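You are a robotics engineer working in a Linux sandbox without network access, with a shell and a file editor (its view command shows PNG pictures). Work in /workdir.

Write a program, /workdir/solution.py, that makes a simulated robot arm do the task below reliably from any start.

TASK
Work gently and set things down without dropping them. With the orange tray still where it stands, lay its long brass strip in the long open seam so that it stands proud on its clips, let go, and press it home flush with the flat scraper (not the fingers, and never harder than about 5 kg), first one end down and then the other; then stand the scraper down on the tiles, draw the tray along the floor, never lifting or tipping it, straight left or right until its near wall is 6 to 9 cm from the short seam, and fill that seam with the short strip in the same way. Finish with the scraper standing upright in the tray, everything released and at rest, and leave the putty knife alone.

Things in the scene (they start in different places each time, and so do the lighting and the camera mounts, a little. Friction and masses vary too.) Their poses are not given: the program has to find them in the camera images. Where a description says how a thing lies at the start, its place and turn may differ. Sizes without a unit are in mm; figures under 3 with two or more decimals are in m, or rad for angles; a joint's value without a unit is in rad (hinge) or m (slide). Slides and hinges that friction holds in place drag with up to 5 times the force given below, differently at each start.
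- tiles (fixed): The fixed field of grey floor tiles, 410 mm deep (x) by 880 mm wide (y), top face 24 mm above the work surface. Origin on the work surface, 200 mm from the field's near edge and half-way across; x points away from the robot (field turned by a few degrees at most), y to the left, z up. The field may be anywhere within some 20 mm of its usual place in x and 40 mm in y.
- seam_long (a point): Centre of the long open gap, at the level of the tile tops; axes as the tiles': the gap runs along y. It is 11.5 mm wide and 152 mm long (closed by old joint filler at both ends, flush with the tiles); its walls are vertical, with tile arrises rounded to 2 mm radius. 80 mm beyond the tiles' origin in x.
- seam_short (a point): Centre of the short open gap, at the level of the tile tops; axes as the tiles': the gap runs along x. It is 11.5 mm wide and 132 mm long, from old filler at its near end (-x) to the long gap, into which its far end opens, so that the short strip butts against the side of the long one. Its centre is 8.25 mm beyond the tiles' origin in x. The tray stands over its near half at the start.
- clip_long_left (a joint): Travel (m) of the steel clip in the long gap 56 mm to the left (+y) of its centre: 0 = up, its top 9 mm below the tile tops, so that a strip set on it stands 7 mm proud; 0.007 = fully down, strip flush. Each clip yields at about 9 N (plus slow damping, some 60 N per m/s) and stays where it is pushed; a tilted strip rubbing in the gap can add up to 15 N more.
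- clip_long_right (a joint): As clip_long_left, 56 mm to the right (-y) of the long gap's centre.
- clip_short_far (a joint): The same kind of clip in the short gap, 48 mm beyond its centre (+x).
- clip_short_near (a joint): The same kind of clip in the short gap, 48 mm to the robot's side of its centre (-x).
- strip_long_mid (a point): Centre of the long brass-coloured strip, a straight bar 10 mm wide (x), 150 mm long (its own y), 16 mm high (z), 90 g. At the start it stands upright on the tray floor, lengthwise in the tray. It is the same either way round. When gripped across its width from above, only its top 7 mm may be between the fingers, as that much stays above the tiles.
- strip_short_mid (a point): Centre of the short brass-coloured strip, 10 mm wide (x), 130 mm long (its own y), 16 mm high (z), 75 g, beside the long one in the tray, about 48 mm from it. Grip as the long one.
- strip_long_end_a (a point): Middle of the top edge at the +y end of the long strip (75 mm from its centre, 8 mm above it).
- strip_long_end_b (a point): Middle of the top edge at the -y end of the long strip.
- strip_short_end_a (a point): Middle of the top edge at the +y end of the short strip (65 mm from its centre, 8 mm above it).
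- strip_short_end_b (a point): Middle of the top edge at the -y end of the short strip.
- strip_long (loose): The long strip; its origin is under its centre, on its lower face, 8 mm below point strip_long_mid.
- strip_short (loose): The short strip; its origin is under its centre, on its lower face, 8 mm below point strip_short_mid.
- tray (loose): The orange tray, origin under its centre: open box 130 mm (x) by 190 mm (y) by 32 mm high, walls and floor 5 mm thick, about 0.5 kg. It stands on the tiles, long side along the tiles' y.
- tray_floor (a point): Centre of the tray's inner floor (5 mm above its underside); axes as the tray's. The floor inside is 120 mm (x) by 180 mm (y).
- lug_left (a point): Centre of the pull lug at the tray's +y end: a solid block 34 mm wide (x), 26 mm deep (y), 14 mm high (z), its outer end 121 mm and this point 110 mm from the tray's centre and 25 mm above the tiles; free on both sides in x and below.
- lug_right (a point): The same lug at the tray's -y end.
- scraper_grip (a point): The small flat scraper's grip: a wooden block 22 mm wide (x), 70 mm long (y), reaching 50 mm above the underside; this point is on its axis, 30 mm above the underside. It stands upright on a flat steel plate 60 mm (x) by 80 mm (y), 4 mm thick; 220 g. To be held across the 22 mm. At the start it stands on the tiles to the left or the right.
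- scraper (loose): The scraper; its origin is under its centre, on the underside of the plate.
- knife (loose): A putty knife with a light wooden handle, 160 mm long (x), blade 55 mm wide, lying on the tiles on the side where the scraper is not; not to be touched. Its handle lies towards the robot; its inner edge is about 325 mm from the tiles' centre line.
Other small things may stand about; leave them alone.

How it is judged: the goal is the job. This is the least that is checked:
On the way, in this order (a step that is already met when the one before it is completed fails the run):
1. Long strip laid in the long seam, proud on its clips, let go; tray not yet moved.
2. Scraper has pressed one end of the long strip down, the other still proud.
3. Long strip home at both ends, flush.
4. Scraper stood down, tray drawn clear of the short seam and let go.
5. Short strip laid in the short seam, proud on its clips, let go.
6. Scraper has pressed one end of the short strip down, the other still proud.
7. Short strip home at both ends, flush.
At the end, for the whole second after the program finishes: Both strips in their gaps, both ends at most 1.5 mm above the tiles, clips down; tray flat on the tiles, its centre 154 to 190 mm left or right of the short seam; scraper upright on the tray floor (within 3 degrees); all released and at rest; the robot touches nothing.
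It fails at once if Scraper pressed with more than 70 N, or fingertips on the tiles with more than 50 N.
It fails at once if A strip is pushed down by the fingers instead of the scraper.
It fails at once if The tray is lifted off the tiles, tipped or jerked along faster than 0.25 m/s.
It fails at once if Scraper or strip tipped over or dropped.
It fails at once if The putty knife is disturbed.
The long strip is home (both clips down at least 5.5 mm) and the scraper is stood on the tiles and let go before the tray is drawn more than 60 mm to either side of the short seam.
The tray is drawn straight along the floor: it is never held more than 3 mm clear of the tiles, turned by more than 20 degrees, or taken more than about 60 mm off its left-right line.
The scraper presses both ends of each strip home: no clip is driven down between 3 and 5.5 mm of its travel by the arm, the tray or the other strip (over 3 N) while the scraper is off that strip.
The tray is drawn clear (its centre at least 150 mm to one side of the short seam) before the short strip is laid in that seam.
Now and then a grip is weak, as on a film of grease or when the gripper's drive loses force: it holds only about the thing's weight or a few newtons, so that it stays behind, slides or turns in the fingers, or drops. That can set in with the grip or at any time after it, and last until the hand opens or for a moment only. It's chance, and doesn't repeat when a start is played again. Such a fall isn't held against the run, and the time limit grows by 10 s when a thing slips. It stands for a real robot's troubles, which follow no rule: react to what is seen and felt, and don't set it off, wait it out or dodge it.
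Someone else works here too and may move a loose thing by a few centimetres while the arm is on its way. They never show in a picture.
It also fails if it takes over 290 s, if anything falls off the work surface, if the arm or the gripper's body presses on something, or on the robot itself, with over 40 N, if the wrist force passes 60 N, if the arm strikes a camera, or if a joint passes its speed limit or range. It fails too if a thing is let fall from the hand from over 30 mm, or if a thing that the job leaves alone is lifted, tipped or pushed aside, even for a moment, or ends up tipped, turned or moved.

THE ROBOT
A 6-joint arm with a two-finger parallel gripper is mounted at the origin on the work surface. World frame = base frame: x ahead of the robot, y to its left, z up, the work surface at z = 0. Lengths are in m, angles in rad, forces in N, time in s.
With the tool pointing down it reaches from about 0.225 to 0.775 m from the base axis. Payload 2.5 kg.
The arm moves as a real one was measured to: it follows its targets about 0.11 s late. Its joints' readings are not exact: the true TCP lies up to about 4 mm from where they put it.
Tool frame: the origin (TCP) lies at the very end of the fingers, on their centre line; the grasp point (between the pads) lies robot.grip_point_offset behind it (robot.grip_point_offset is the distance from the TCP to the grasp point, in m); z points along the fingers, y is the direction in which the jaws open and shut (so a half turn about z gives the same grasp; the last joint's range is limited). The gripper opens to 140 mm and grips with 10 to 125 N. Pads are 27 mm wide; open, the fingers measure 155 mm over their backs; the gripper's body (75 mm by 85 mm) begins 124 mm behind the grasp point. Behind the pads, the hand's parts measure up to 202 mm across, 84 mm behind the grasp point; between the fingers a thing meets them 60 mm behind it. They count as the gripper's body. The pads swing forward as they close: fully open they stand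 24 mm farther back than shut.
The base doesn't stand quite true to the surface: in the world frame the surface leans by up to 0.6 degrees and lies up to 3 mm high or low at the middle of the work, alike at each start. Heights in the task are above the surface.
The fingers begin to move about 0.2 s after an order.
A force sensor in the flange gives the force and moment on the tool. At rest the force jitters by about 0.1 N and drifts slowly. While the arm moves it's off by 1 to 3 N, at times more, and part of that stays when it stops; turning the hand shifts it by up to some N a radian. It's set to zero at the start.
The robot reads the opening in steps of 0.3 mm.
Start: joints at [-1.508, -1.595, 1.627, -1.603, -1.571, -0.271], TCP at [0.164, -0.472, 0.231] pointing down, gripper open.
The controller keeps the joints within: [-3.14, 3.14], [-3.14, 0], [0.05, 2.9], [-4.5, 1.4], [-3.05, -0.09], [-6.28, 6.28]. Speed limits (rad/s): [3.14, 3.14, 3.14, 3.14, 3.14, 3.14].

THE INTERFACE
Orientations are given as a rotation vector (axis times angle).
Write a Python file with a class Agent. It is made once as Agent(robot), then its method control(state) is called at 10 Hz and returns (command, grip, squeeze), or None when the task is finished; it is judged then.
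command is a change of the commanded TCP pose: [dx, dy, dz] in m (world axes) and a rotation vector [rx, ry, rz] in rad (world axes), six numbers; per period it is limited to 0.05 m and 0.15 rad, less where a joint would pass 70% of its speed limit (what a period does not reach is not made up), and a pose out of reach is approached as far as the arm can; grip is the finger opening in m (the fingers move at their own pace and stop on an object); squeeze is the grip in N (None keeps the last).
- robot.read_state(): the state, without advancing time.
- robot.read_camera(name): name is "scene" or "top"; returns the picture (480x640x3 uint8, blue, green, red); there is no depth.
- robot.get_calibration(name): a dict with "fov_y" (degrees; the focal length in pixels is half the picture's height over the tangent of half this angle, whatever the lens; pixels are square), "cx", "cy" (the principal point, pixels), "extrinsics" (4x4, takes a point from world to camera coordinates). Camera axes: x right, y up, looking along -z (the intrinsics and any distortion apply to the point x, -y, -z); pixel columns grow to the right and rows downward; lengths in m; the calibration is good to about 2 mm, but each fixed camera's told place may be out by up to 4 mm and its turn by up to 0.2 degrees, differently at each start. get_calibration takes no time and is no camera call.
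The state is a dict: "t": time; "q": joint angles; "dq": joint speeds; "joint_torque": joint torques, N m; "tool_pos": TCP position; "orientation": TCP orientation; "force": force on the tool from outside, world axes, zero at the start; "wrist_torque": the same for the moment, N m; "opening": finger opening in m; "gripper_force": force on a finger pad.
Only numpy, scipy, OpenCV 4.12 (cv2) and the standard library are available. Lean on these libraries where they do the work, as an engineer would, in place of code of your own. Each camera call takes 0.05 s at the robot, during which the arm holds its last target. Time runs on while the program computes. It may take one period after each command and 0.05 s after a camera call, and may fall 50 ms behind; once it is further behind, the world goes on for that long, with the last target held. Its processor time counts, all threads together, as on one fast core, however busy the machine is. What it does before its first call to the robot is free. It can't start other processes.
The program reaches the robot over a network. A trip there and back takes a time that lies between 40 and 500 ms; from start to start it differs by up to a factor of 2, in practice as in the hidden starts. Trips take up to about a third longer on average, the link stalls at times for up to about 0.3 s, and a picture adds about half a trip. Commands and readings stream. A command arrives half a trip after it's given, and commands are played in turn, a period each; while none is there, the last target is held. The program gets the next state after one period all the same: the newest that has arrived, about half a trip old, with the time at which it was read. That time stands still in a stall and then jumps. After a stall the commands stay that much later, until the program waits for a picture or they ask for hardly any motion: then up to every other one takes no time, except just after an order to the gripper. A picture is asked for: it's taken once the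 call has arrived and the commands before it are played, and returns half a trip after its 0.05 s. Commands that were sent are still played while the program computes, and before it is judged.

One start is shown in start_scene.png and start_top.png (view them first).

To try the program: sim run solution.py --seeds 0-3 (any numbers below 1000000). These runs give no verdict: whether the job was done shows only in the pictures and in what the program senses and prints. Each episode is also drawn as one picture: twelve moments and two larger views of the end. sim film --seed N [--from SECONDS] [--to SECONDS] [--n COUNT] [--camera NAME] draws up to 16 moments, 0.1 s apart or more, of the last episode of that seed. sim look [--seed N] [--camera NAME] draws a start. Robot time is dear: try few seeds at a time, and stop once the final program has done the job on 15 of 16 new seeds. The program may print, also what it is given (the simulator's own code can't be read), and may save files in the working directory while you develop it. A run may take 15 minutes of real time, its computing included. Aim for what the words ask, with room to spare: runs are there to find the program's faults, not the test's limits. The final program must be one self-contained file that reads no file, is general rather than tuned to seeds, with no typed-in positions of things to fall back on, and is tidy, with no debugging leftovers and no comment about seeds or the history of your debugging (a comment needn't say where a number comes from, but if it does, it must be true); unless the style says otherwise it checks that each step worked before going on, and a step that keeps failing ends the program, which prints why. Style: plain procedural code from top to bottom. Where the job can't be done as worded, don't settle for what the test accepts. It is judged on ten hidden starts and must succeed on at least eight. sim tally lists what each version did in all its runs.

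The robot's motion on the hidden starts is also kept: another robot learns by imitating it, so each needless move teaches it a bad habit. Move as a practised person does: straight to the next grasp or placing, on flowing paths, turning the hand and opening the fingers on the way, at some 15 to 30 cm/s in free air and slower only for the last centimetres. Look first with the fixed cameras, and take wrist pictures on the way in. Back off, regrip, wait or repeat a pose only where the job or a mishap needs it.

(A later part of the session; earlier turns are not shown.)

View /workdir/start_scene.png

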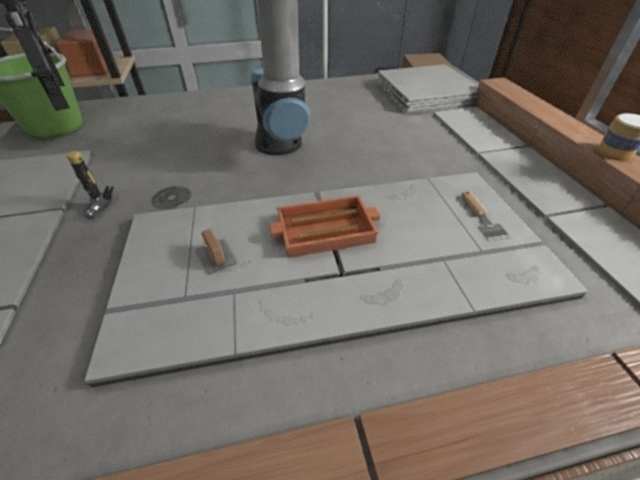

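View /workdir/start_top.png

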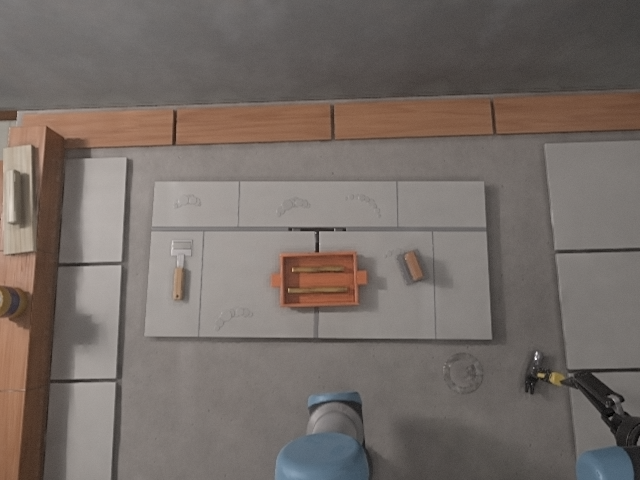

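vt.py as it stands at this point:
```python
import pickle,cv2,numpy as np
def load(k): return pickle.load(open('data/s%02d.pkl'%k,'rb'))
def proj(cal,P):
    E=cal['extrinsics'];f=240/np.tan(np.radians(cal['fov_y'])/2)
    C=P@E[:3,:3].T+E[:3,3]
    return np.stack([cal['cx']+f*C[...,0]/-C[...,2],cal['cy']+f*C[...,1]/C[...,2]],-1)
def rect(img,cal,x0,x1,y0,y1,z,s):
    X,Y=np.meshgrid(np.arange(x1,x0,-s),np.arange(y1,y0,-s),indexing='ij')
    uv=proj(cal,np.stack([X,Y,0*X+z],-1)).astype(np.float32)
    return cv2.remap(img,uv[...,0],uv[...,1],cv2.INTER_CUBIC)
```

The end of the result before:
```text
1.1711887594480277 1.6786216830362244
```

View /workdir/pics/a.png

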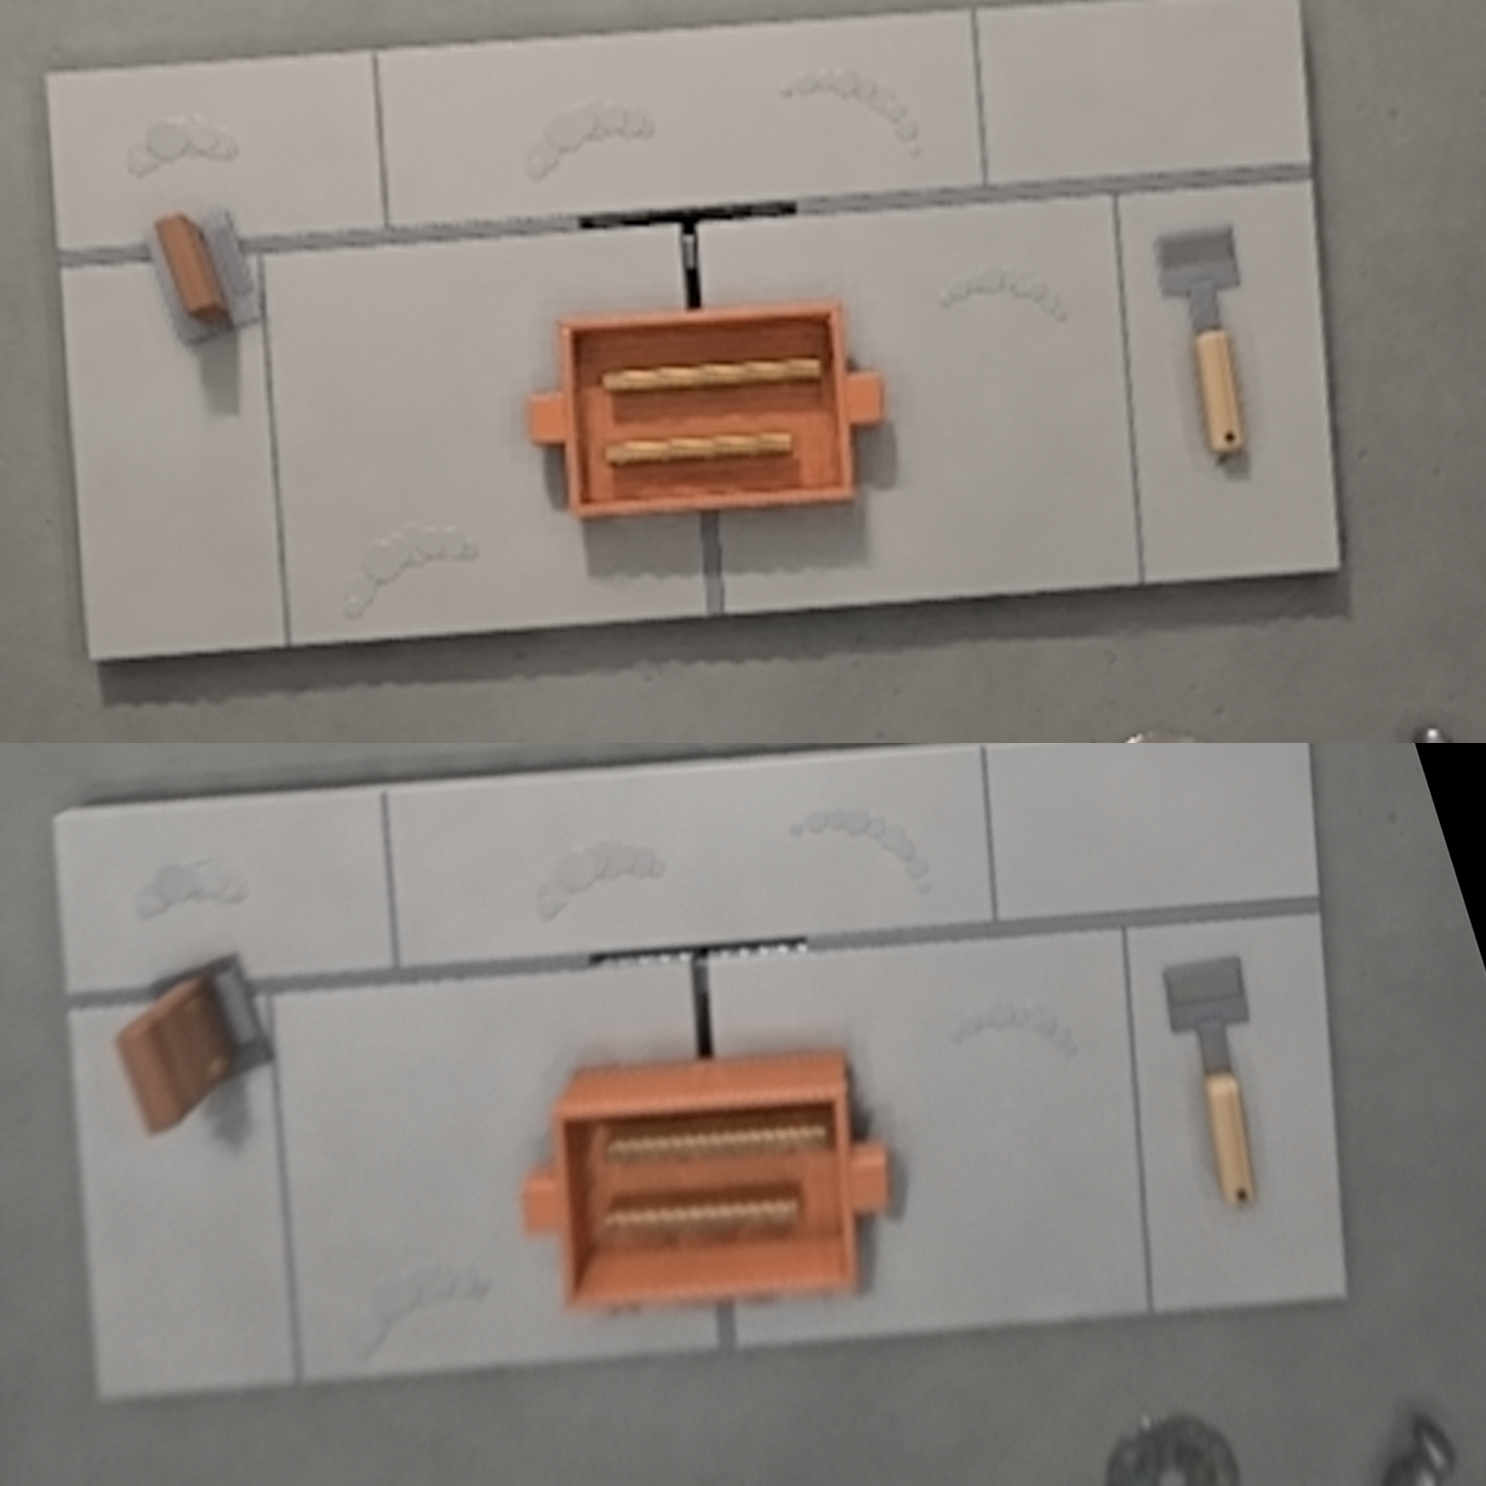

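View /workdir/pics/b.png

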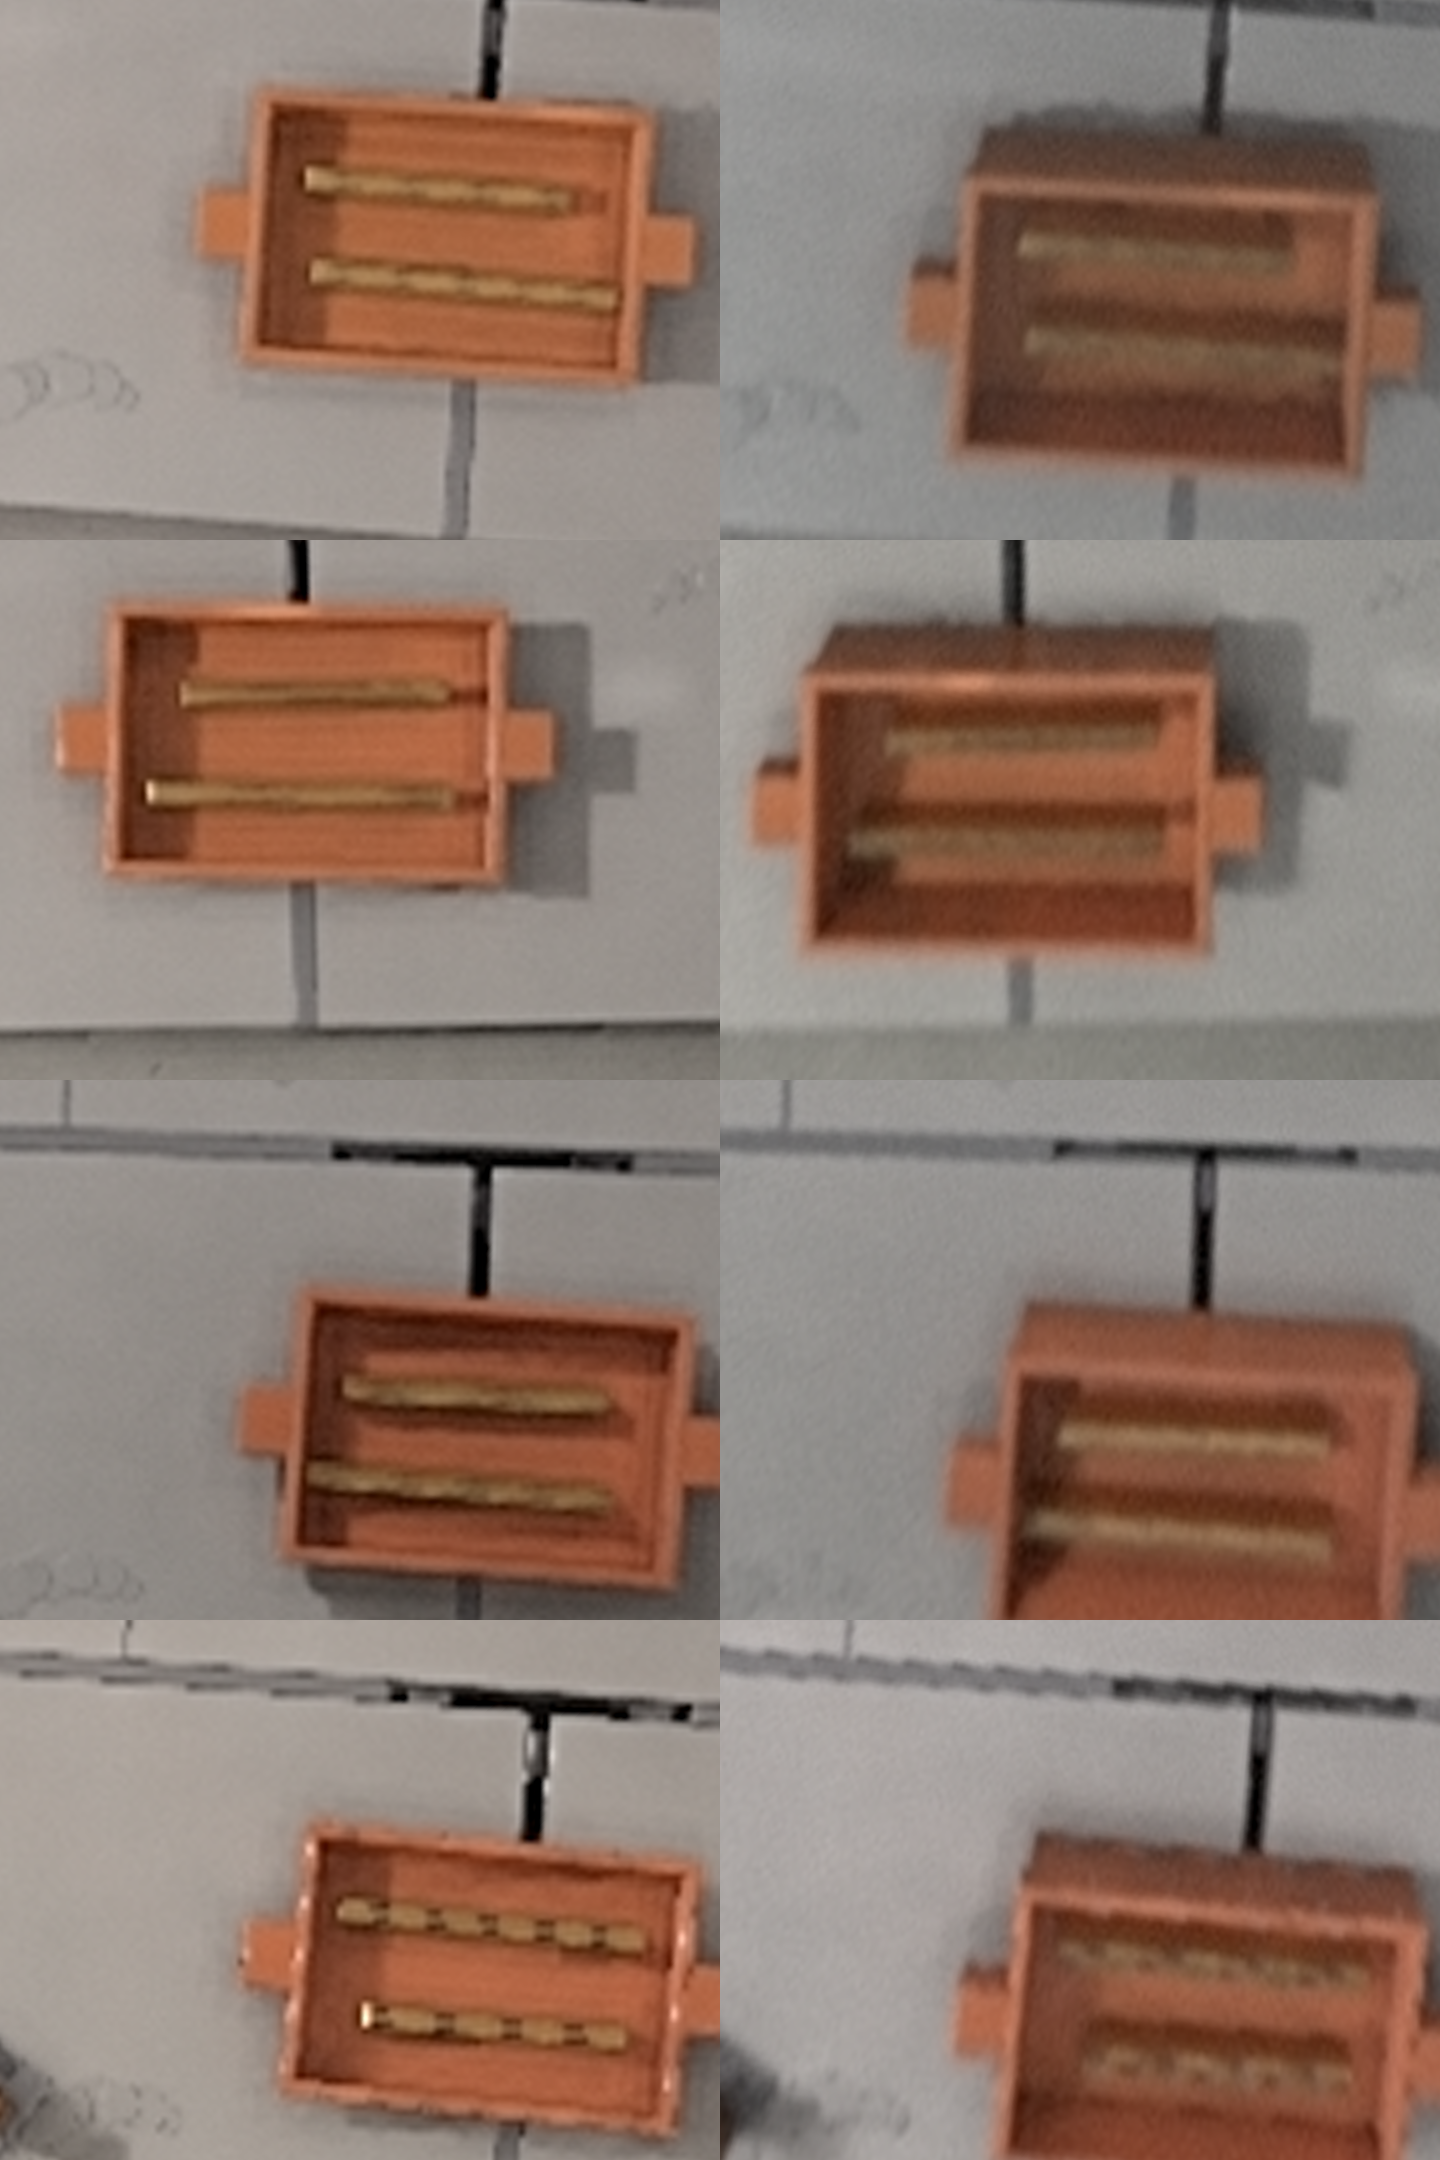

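```bash
cd /workdir; cat > v1.py <<'E'
import cv2, numpy as np
from scipy.optimize import least_squares, minimize
from scipy.spatial.transform import Rotation as Rot
from scipy.ndimage import gaussian_filter1d

TILE_TOP = 0.024
GAP = 0.0115
LONG_X = 0.080

def frame(rotvec, pos):
    T = np.eye(4)
    T[:3, :3] = Rot.from_rotvec(rotvec).as_matrix()
    T[:3, 3] = pos
    return T

def apply(T, points):
    return np.asarray(points) @ T[:3, :3].T + T[:3, 3]

def project(cam, points):
    c = apply(cam["extrinsics"], points)
    f = 240 / np.tan(np.radians(cam["fov_y"]) / 2)
    return np.stack([cam["cx"] - f * c[..., 0] / c[..., 2], cam["cy"] + f * c[..., 1] / c[..., 2]], -1)

def sample(image, cam, points):
    uv = project(cam, points).astype(np.float32)
    return cv2.remap(image, uv[..., 0], uv[..., 1], cv2.INTER_LINEAR, borderMode=cv2.BORDER_REPLICATE)

def grid(xs, ys, z):
    X, Y = np.meshgrid(xs, ys, indexing="ij")
    return np.stack([X, Y, np.full_like(X, z)], -1)

def grey(image):
    return cv2.cvtColor(image, cv2.COLOR_BGR2GRAY).astype(np.float32)

def rough_field(image, cam):
    step = 0.002
    xs, ys = np.arange(0.25, 0.80, step), np.arange(-0.45, 0.45, step)
    g = sample(grey(image), cam, grid(xs, ys, TILE_TOP))
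    dark = 1 - g / np.maximum(cv2.morphologyEx(g, cv2.MORPH_CLOSE, np.ones((11, 11))), 1)
    X, Y = np.meshgrid(np.arange(-30, 31) * step, np.arange(-130, 131) * step, indexing="ij")
    best = (-1,)
    for yaw in np.radians(np.arange(-9, 9.1, 1)):
        u, v = np.cos(yaw) * X + np.sin(yaw) * Y, np.cos(yaw) * Y - np.sin(yaw) * X
        tee = (abs(u) < GAP / 2) * np.where(abs(v) < 0.076, 0.8, 0.25) + 0.8 * ((abs(v) < GAP / 2) & (u < -GAP / 2))
        _, score, _, (j, i) = cv2.minMaxLoc(cv2.matchTemplate(dark, tee.astype(np.float32), cv2.TM_CCOEFF_NORMED))
        best = max(best, (score, xs[i + 30], ys[j + 130], yaw))
    score, x, y, yaw = best
    return score, np.array([0, 0, yaw, x - LONG_X * np.cos(yaw), y - LONG_X * np.sin(yaw), TILE_TOP])
E
python3 - <<'E'
from vt import *; from v1 import *
import time
acc=[]
for k in range(12):
    d=load(k);t=time.time();s,p=rough_field(d['top'][0],d['top_cal']);print(k,round(s,2),p.round(3),time.time()-t)
    T=frame(p[:3],p[3:])
    xs=np.arange(.23,-.22,-.0007);ys=np.arange(.46,-.46,-.0007)
    acc.append(sample(d['top'][0],d['top_cal'],apply(T,grid(xs,ys,0))))
m=np.median(acc,0).astype(np.uint8);cv2.imwrite('pics/a.png',m)
E
```

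View /workdir/pics/a.png

```text
0 0.89 [ 0.     0.    -0.087  0.56  -0.061  0.024] 0.04923558235168457
1 0.91 [0.    0.    0.07  0.55  0.032 0.024] 0.035492658615112305
2 0.9 [ 0.     0.    -0.07   0.522 -0.066  0.024] 0.03710293769836426
3 0.92 [ 0.     0.    -0.07   0.576 -0.036  0.024] 0.0360107421875
4 0.89 [0.    0.    0.017 0.588 0.031 0.024] 0.03835487365722656
5 0.91 [ 0.     0.    -0.052  0.58   0.034  0.024] 0.037250518798828125
6 0.89 [ 0.     0.    -0.017  0.534 -0.005  0.024] 0.03625845909118652
7 0.92 [ 0.     0.    -0.035  0.512 -0.059  0.024] 0.036565303802490234
8 0.9 [0.    0.    0.035 0.566 0.027 0.024] 0.03540539741516113
9 0.91 [ 0.     0.    -0.07   0.524  0.02   0.024] 0.03622698783874512
10 0.91 [ 0.     0.     0.035  0.59  -0.021  0.024] 0.036330223083496094
11 0.88 [ 0.     0.    -0.07   0.508 -0.084  0.024] 0.03685593605041504
```

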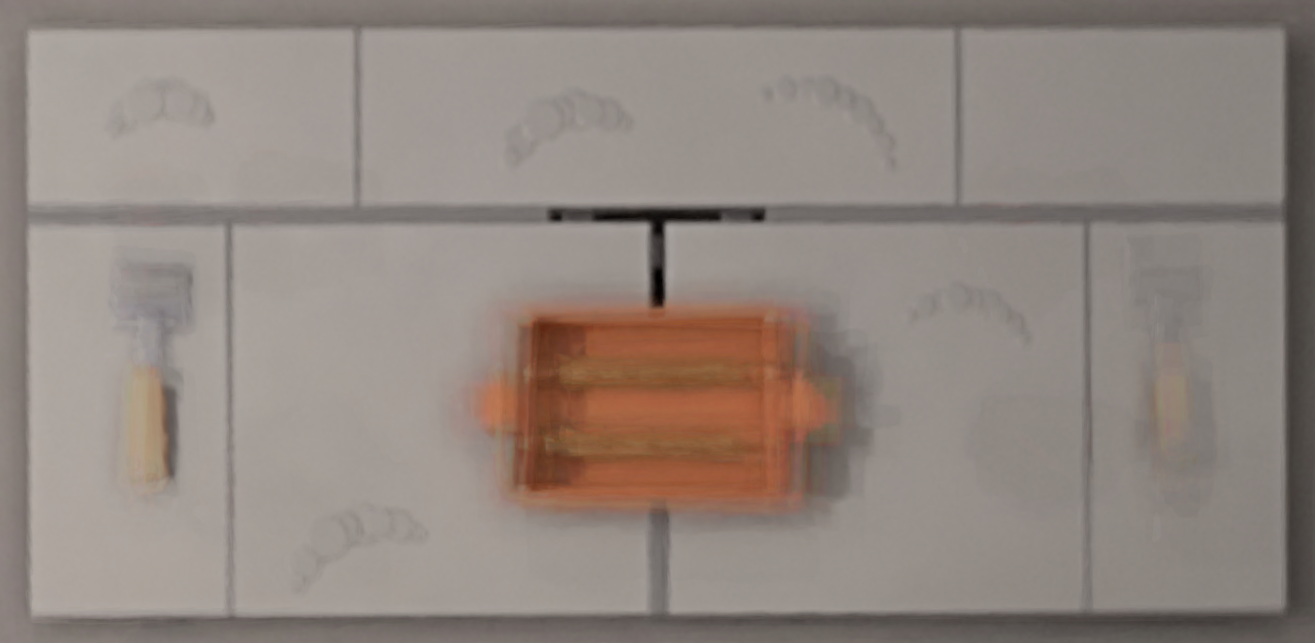

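```bash
cd /workdir; cat >> v1.py <<'E'

def field_marks():
    """Short pieces of the field's lines: centre, normal, line width (0 for an outer edge)."""
    marks = []
    for y in np.arange(0.10, 0.43, 0.025):
        for side in (-1, 1):
            marks += [(LONG_X, side * y, 1, 0, GAP), (0.21, side * y, 1, 0, 0), (-0.2, side * y, -1, 0, 0)]
    for x in np.arange(-0.18, 0.2, 0.025):
        for side in (-1, 1):
            marks.append((x, side * 0.44, 0, side, 0))
            if abs(x - LONG_X) > 0.02:
                marks.append((x, side * (0.21 if x > LONG_X else 0.30), 0, 1, 0.004))
    marks += [(x, 0, 0, 1, GAP) for x in (-0.185, -0.16)]
    return np.array(marks)

def find_marks(image, cam, marks, reach):
    step = 0.0005
    s = np.arange(-reach - 0.012, reach + 0.012 + step / 2, step)
    t = np.linspace(-0.011, 0.011, 9)
    centre = np.c_[marks[:, :2], np.zeros(len(marks))]
    normal = np.c_[marks[:, 2:4], np.zeros(len(marks))]
    along = np.cross(normal, [0, 0, 1])
    points = centre[:, None, None] + along[:, None, None] * t[:, None, None] + normal[:, None, None] * s[:, None]
    profile = np.log(sample(grey(image), cam, points.reshape(-1, len(s), 3)).reshape(len(marks), len(t), -1).mean(1) + 5)
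    slope = gaussian_filter1d(profile, 2.5, axis=1, order=1)
    found = []
    for k, width in enumerate(marks[:, 4]):
        half = int(round(width / 2 / step))
        score = np.minimum(np.roll(slope[k], -half), 9) - np.roll(slope[k], half) if width else -slope[k]
        i = np.argmax(np.where(abs(s) <= reach, score, -1))
        bend = score[i - 1] - 2 * score[i] + score[i + 1]
        if score[i] > 0.004 and bend < 0 and abs(s[i]) < reach - step:
            found.append((k, s[i] + step * (score[i - 1] - score[i + 1]) / (2 * bend)))
    index, shift = np.array(found).T
    index = index.astype(int)
    pixels = project(cam, centre[index] + normal[index] * shift[:, None])
    inside = (pixels > 8).all(1) & (pixels < (632, 472)).all(1)
    return marks[index[inside]], pixels[inside]

def eye(cam):
    return np.linalg.inv(cam["extrinsics"])[:3, 3]

def on_plane(cam, pixels, z):
    f = 240 / np.tan(np.radians(cam["fov_y"]) / 2)
    pixels = np.asarray(pixels, float)
    rays = np.stack([(pixels[..., 0] - cam["cx"]) / f, (cam["cy"] - pixels[..., 1]) / f, -np.ones(pixels.shape[:-1])], -1) @ cam["extrinsics"][:3, :3]
    origin = eye(cam)
    return origin + rays * ((z - origin[2]) / rays[..., 2:])

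def register(images, told, dbg=None):
    score, start = rough_field(images["top"], told["top"])
    names = list(told)
    def cameras(p):
        field = frame(p[:3], p[3:6])
        return {n: dict(told[n], extrinsics=frame(p[6 + 6 * i:9 + 6 * i], p[9 + 6 * i:12 + 6 * i]) @ told[n]["extrinsics"] @ field) for i, n in enumerate(names)}
    prior = np.r_[start, np.zeros(12)]
    spread = np.r_[0.006, 0.006, 1, 1, 1, 0.003, np.tile([0.0015] * 3 + [0.002] * 3, 2)]
    def residuals(p, seen):
        out = [(p - prior) / spread]
        for n, cam in cameras(p).items():
            marks, pixels = seen[n]
            miss = ((on_plane(cam, pixels, 0)[:, :2] - marks[:, :2]) * marks[:, 2:4]).sum(1)
            miss /= np.where(marks[:, 4] > 0, 0.0004, 0.002)
            out.append(miss / (1 + miss ** 2 / 4) ** 0.5 * (1 + np.log1p(miss ** 2 / 4)) ** 0.25)
        return np.concatenate(out)
    p = prior
    for reach in (0.016, 0.004):
        seen = {n: find_marks(images[n], cam, field_marks(), reach) for n, cam in cameras(p).items()}
        p = least_squares(residuals, p, args=(seen,), x_scale=np.minimum(spread, 0.003), ftol=1e-4, max_nfev=30).x
    if dbg is not None: dbg.update(seen=seen, p=p)
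    return frame(p[:3], p[3:6]), cameras(p)
E
python3 - <<'E'
from vt import *; from v1 import *
import time,collections
np.set_printoptions(suppress=True,linewidth=200)
R=collections.defaultdict(list)
for k in range(12):
    d=load(k);t=time.time();dbg={}
    F,c=register({n:d[n][0] for n in('top','scene')},{n:d[n+'_cal'] for n in('top','scene')},dbg)
    print(k,round(time.time()-t,2),(dbg['p']*1000).round(1))
    for n in c:
        m,px=dbg['seen'][n];miss=((on_plane(c[n],px,0)[:,:2]-m[:,:2])*m[:,2:4]).sum(1)
        for a,b in zip(m,miss): R[n,round(a[0] if a[2] else a[1],3),'x' if a[2] else 'y'].append(b*1000)
for k in sorted(R): print(k,len(R[k]),np.median(R[k]).round(2),(1.48*np.median(abs(R[k]-np.median(R[k])))).round(2))
E
```

```text
0 0.12 [  8.2  -2.3 -79.4 556.7 -64.8  26.2   1.3   0.5   0.5  -1.1   1.4  -1.2   1.3  -0.2   0.1  -1.3   2.3   0.6]
1 0.11 [  7.8  -5.4  72.  551.6  29.   23.4  -0.5   1.5   0.2  -2.3  -1.2   0.7  -0.5   0.2   0.3  -2.   -1.8   0.8]
2 0.11 [  7.8  -3.3 -67.4 524.8 -65.8  24.4  -0.4  -0.1  -2.3   1.1  -1.   -1.9   0.3   1.4   1.2   1.1   1.3   1.8]
3 0.1 [  9.4  -5.5 -65.1 571.1 -38.1  24.6   1.6  -0.1   0.7   0.5   2.3   1.7  -0.1  -0.9  -0.2   0.1   0.2  -2.7]
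4 0.1 [  5.1  -5.1  14.5 586.4  31.1  25.5  -0.   -0.3  -0.6   1.3   0.8   1.5  -1.   -0.    0.3   1.1  -0.1  -1.3]
5 0.11 [  5.7  -3.8 -43.7 579.5  33.9  24.8   0.5  -0.2   1.8   0.1  -0.7  -0.1   0.9  -1.7  -0.9   0.3  -0.    0.9]
6 0.1 [  5.4  -5.7 -17.3 535.5  -4.   25.4  -0.3  -0.7   0.4  -0.2  -1.3   0.6   0.1  -1.1   0.6   0.2  -0.9   1.1]
7 0.1 [  5.6  -3.5 -34.8 513.4 -59.7  24.    0.3   0.3  -2.5   0.2  -1.4  -0.3   0.7   1.9   1.3   0.5  -0.5   1.3]
8 0.1 [  4.4  -5.7  44.8 567.9  26.1  24.5  -0.2   0.6  -0.8   1.3  -0.9   1.9  -0.9   0.7  -0.6   1.5  -1.8  -0.4]
9 0.11 [  7.2  -6.  -57.8 524.5  20.2  24.7  -0.5  -0.4  -1.2   1.5  -0.4  -0.3  -0.5   0.2   0.7   1.5   0.4   0.4]
10 0.1 [  7.4  -6.7  43.6 585.8 -20.9  24.9   1.9  -0.6  -0.6  -0.2   2.1  -0.    0.8   0.    1.2  -0.6   1.4  -1.4]
11 0.1 [  5.7  -2.8 -73.9 510.  -86.4  24.    0.4   0.   -0.   -0.9  -1.4   1.    0.6  -0.2   0.6  -0.6  -1.7   0.6]
('scene', np.float64(-0.44), 'y') 186 -0.65 0.16
('scene', np.float64(-0.3), 'y') 110 -0.02 0.12
('scene', np.float64(-0.21), 'y') 48 -0.04 0.07
('scene', np.float64(-0.2), 'x') 334 0.19 0.42
('scene', np.float64(0.0), 'y') 24 0.21 0.25
('scene', np.float64(0.08), 'x') 332 -0.01 0.1
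('scene', np.float64(0.21), 'x') 240 0.62 0.25
('scene', np.float64(0.21), 'y') 48 0.06 0.09
('scene', np.float64(0.3), 'y') 114 -0.07 0.14
('scene', np.float64(0.44), 'y') 192 0.27 0.32
('top', np.float64(-0.44), 'y') 192 -0.62 0.27
('top', np.float64(-0.3), 'y') 116 -0.02 0.23
('top', np.float64(-0.21), 'y') 48 -0.04 0.23
('top', np.float64(-0.2), 'x') 336 0.17 0.49
('top', np.float64(0.0), 'y') 24 0.56 0.49
('top', np.float64(0.08), 'x') 333 0.01 0.22
('top', np.float64(0.21), 'x') 336 0.08 0.32
('top', np.float64(0.21), 'y') 48 0.04 0.13
('top', np.float64(0.3), 'y') 119 -0.06 0.18
('top', np.float64(0.44), 'y') 192 0.21 0.28
```

```bash
cd /workdir; python3 - <<'E'
from vt import *; from v1 import *
rows=[]
for k in (0,5,7,10,11):
    d=load(k)
    F,c=register({n:d[n][0] for n in('top','scene')},{n:d[n+'_cal'] for n in('top','scene')})
    for n in c:
        im=d[n][0].astype(np.float32)
        w=np.median(sample(im,c[n],grid(np.arange(.1,.2,.01),np.arange(-.4,.4,.02),0)).reshape(-1,3),0)
        im=im/w
        g=grid(np.arange(.12,-.19,-.002),np.arange(.44,-.44,-.002),.02)
        b,gg,r=cv2.split(im)
        f1=(r-b)/(r+gg+b+.1); f2=(gg-b)/(r-b+.05)*(f1>.1); f3=(gg-b)-.3*(r-b)
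        o=[sample(im*150,c[n],g)]+[cv2.cvtColor(sample(f,c[n],g),8) for f in(f1*450,f2*300,f3*900+60)]
        rows.append(np.hstack(o))
        print(k,n,w)
cv2.imwrite('pics/a.png',np.clip(np.vstack(rows),0,255).astype(np.uint8))
E
```

View /workdir/pics/a.png

```text
0 top [142.8208  147.64062 154.57031]
0 scene [133.1836  133.98242 133.4834 ]
5 top [146.69336 149.521   156.74805]
5 scene [136.51562 138.68262 141.32373]
7 top [136.74316 140.95361 145.82861]
7 scene [146.49951 148.52441 150.64062]
10 top [148.47656 155.63281 165.23926]
10 scene [166.00586 168.11084 171.57617]
11 top [147.43066 154.49268 162.41113]
11 scene [157.54688 159.45312 164.40625]
```

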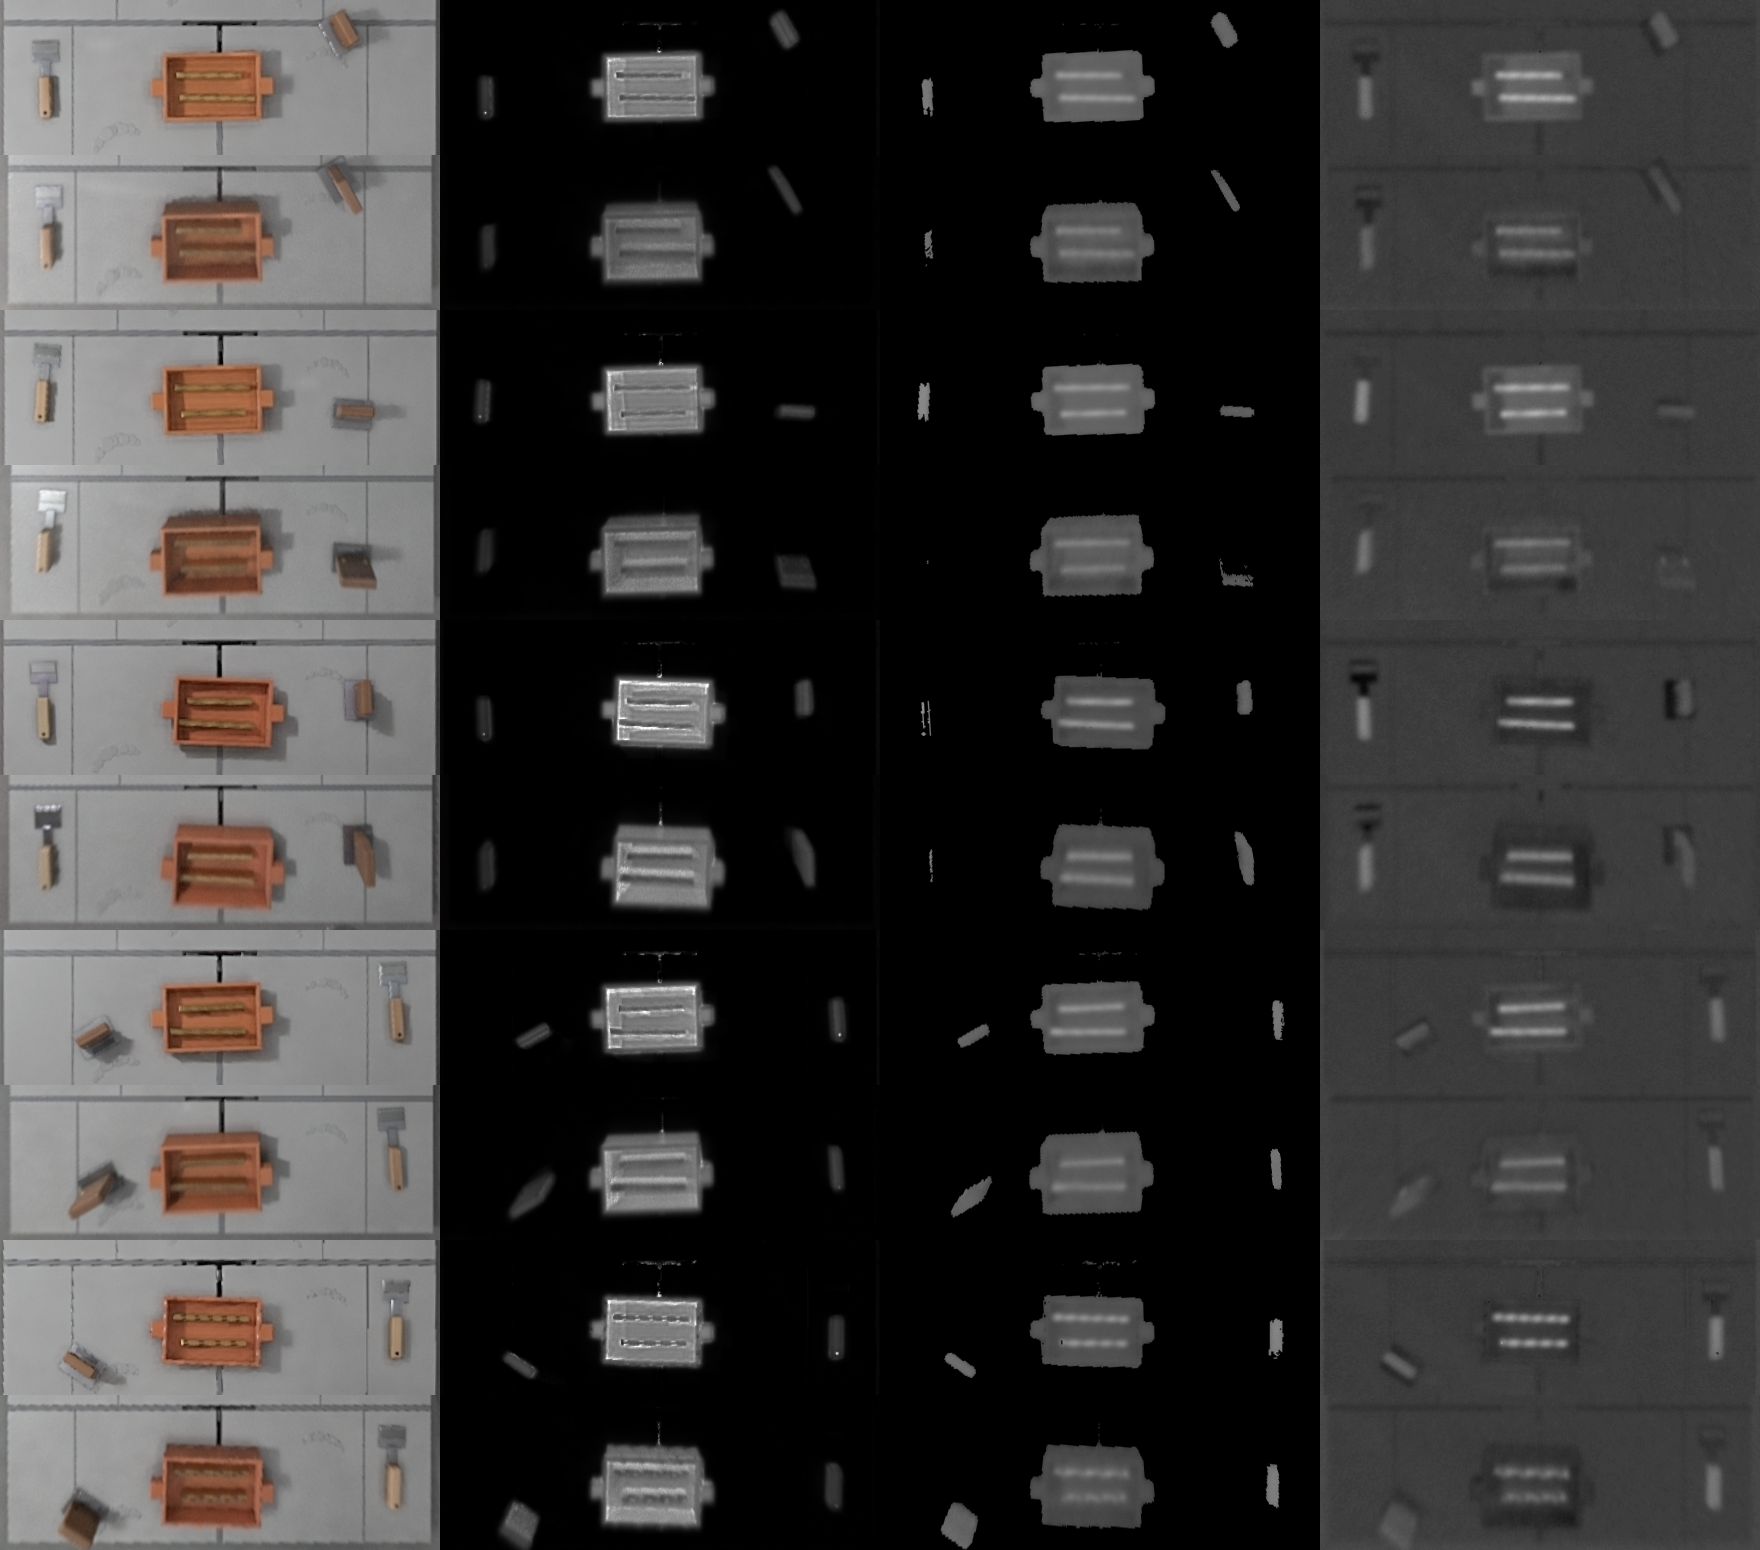

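```bash
cd /workdir; cat > v2.py <<'E'
from v1 import *

def planar(x, y, yaw, z=0.0):
    return frame([0, 0, yaw], [x, y, z])

def box(sx, sy, z0, z1, y=0.0):
    return np.array([[i * sx / 2, y + j * sy / 2, z] for z in (z0, z1) for i, j in ((-1, -1), (1, -1), (1, 1), (-1, 1))])

TRAY = [box(0.130, 0.190, 0, 0.032), box(0.034, 0.242, 0.018, 0.032)]
GRIP = [box(0.022, 0.070, 0.004, 0.050)]

def balanced(image, cam):
    white = np.median(sample(image, cam, grid(np.arange(-0.19, 0.2, 0.02), np.arange(-0.4, 0.4, 0.02), 0)).reshape(-1, 3), 0)
    return image.astype(np.float32) / white.astype(np.float32)

def warmth(image):
    b, g, r = cv2.split(image)
    return (r - b) / (cv2.GaussianBlur(r + g + b, (0, 0), 1.0) + 0.15)

def brassness(image, hue):
    b, g, r = cv2.split(image)
    return (g - b) - hue * (r - b)

def blobs(feature, cam, z, level):
    step = 0.002
    xs, ys = np.arange(-0.22, 0.23, step), np.arange(-0.47, 0.47, step)
    mask = (sample(feature, cam, grid(xs, ys, z)) > level).astype(np.uint8)
    mask = cv2.morphologyEx(mask, cv2.MORPH_OPEN, np.ones((3, 3)))
    out = []
    for contour in cv2.findContours(mask, cv2.RETR_EXTERNAL, cv2.CHAIN_APPROX_NONE)[0]:
        m = cv2.moments(contour)
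        if m["m00"] > 20:
            yaw = 0.5 * np.arctan2(-2 * m["mu11"], m["mu20"] - m["mu02"])
            out.append((np.array([xs[0] + step * m["m01"] / m["m00"], ys[0] + step * m["m10"] / m["m00"], yaw]), m["m00"] * step ** 2, np.array(sorted(cv2.minAreaRect(contour)[1])) * step))
    return out

def depth_inside(cam, corners, pixels):
    hull = project(cam, corners)
    hull = hull[cv2.convexHull(hull.astype(np.float32), returnPoints=False)[:, 0]]
    edge = np.roll(hull, -1, 0) - hull
    normal = np.c_[-edge[:, 1], edge[:, 0]] / np.linalg.norm(edge, axis=1)[:, None]
    return (pixels @ normal.T - (hull * normal).sum(1)).min(1)

def fit_outline(features, cams, shape, pose, z=0.0, band=4):
    def depth(n, p, pixels):
        return np.max([depth_inside(cams[n], apply(planar(*p, z), part), pixels) for part in shape], 0)
    data = []
    for n in features:
        uv = project(cams[n], apply(planar(*pose, z), np.vstack(shape)))
        lo, hi = np.maximum(uv.min(0) - band, 0).astype(int), np.minimum(uv.max(0) + band + 1, (640, 480)).astype(int)
        pixels = np.mgrid[lo[0]:hi[0], lo[1]:hi[1]].reshape(2, -1).T
        d = depth(n, pose, pixels)
        values = features[n][pixels[:, 1], pixels[:, 0]]
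        level = np.median(values[d > min(2, 0.5 * d.max())])
        data.append((n, pixels[abs(d) < band], np.clip(values[abs(d) < band] / level, 0, 1)))
    def residuals(p):
        return np.concatenate([0.5 + 0.5 * np.tanh(depth(n, p, pixels) / 1.5) - values for n, pixels, values in data])
    fit = least_squares(residuals, pose, x_scale=(0.001, 0.001, 0.02), ftol=1e-4, max_nfev=15)
    return fit.x, np.sqrt(np.mean(fit.fun ** 2))

def survey(images, cams):
    im = {n: balanced(images[n], cams[n]) for n in cams}
    w = {n: warmth(im[n]) for n in cams}
    found = blobs(w["top"], cams["top"], 0.032, 0.1)
    tray = max(found, key=lambda b: b[1])[0]
    tray, e = fit_outline(w, cams, TRAY, tray)
    b, g, r = sample(im["top"], cams["top"], apply(planar(*tray), grid(np.linspace(-.06,.06,20), np.linspace(-.09,.09,20), 0.02))).reshape(-1, 3).T
    hue = np.percentile((g - b) / (r - b), 40)
    br = {n: brassness(im[n], hue) for n in cams}
    strips = [s for s in blobs(br["top"], cams["top"], 0.021, 0.05) if s[2][1] > 0.11]
    strips.sort(key=lambda s: -s[2][1])
    S = [fit_outline(br, cams, [box(0.01, L, 0, 0.016)], s[0], 0.005) for s, L in zip(strips, (0.15, 0.13))]
    found = [s for s in blobs(w["top"], cams["top"], 0.04, 0.06) if 0.0008 < s[1] < 0.004]
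    def h(s):
        b, g, r = sample(im["top"], cams["top"], apply(planar(*s[0]), grid(np.linspace(-.005,.005,3), np.linspace(-.02,.02,9), 0.04))).reshape(-1, 3).mean(0)
        return (g - b) / (r - b)
    found.sort(key=h)
    sc = fit_outline(w, cams, GRIP, found[0][0])
    return dict(tray=(tray, e), long=S[0], short=S[1], scraper=sc, hue=hue, hues=[h(s) for s in found], sizes=[s[2] for s in strips], knife=found[1][0])
E
python3 - <<'E'
from vt import *; from v2 import *
import time
np.set_printoptions(suppress=True,linewidth=200,precision=4)
for k in range(12):
    d=load(k);I={n:d[n][0] for n in('top','scene')}
    F,c=register(I,{n:d[n+'_cal'] for n in I})
    t=time.time();s=survey(I,c);print(k,round(time.time()-t,2),*[(n,s[n][0],round(float(s[n][1]),2)) for n in('tray','long','short','scraper')],np.round([s['hue']]+s['hues'],2),s['knife'])
E
```

```text
0 0.08 ('tray', array([-0.0544,  0.0162,  0.0199]), 0.16) ('long', array([-0.0785,  0.0082, -0.0103]), 0.32) ('short', array([-0.0335,  0.024 , -0.0027]), 0.31) ('scraper', array([ 0.058 , -0.245 , -1.0393]), 0.15) [0.36 0.39 0.46] [-0.076   0.3421 -1.5556]
1 0.09 ('tray', array([-0.0609, -0.0035, -0.0068]), 0.14) ('long', array([-0.0373, -0.0087, -0.0073]), 0.2) ('short', array([-0.0848,  0.0047, -0.0095]), 0.18) ('scraper', array([ 0.0597,  0.3391, -1.2975]), 0.23) [0.31 0.36 0.56] [-0.0762 -0.3512 -1.5106]
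2 0.08 ('tray', array([-0.0574, -0.0052, -0.0285]), 0.16) ('long', array([-0.034 , -0.0037, -0.0303]), 0.31) ('short', array([-0.0835,  0.0038, -0.0404]), 0.29) ('scraper', array([0.0383, 0.3489, 1.4101]), 0.21) [0.3  0.39 0.53] [-0.056  -0.3451  1.5589]
3 0.08 ('tray', array([-0.0575,  0.0089, -0.0365]), 0.16) ('long', array([-0.0837,  0.0153, -0.0594]), 0.31) ('short', array([-0.0373,  0.0117, -0.0168]), 0.31) ('scraper', array([ 0.0022, -0.2663, -0.4437]), 0.2) [0.37 0.43 0.56] [-0.07    0.3458  1.565 ]
4 0.08 ('tray', array([-0.0634, -0.0031, -0.0281]), 0.16) ('long', array([-0.0897,  0.0021, -0.0285]), 0.27) ('short', array([-0.0403, -0.0059,  0.0085]), 0.26) ('scraper', array([ 0.071 ,  0.26  , -1.6185]), 0.27) [0.34 0.39 0.57] [-0.0552 -0.3519 -1.5211]
5 0.08 ('tray', array([-0.0606,  0.0147,  0.0269]), 0.15) ('long', array([-0.0378,  0.0173,  0.0205]), 0.33) ('short', array([-0.0888,  0.0145,  0.0366]), 0.34) ('scraper', array([-0.0848, -0.2668, -0.0496]), 0.21) [0.37 0.39 0.54] [-0.0656  0.3478  1.5108]
Traceback (most recent call last):
  File "<stdin>", line 7, in <module>
  File "/workdir/v2.py", line 79, in survey
    return dict(tray=(tray, e), long=S[0], short=S[1], scraper=sc, hue=hue, hues=[h(s) for s in found], sizes=[s[2] for s in strips], knife=found[1][0])
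                                     ~^^^
IndexError: list index out of range
```

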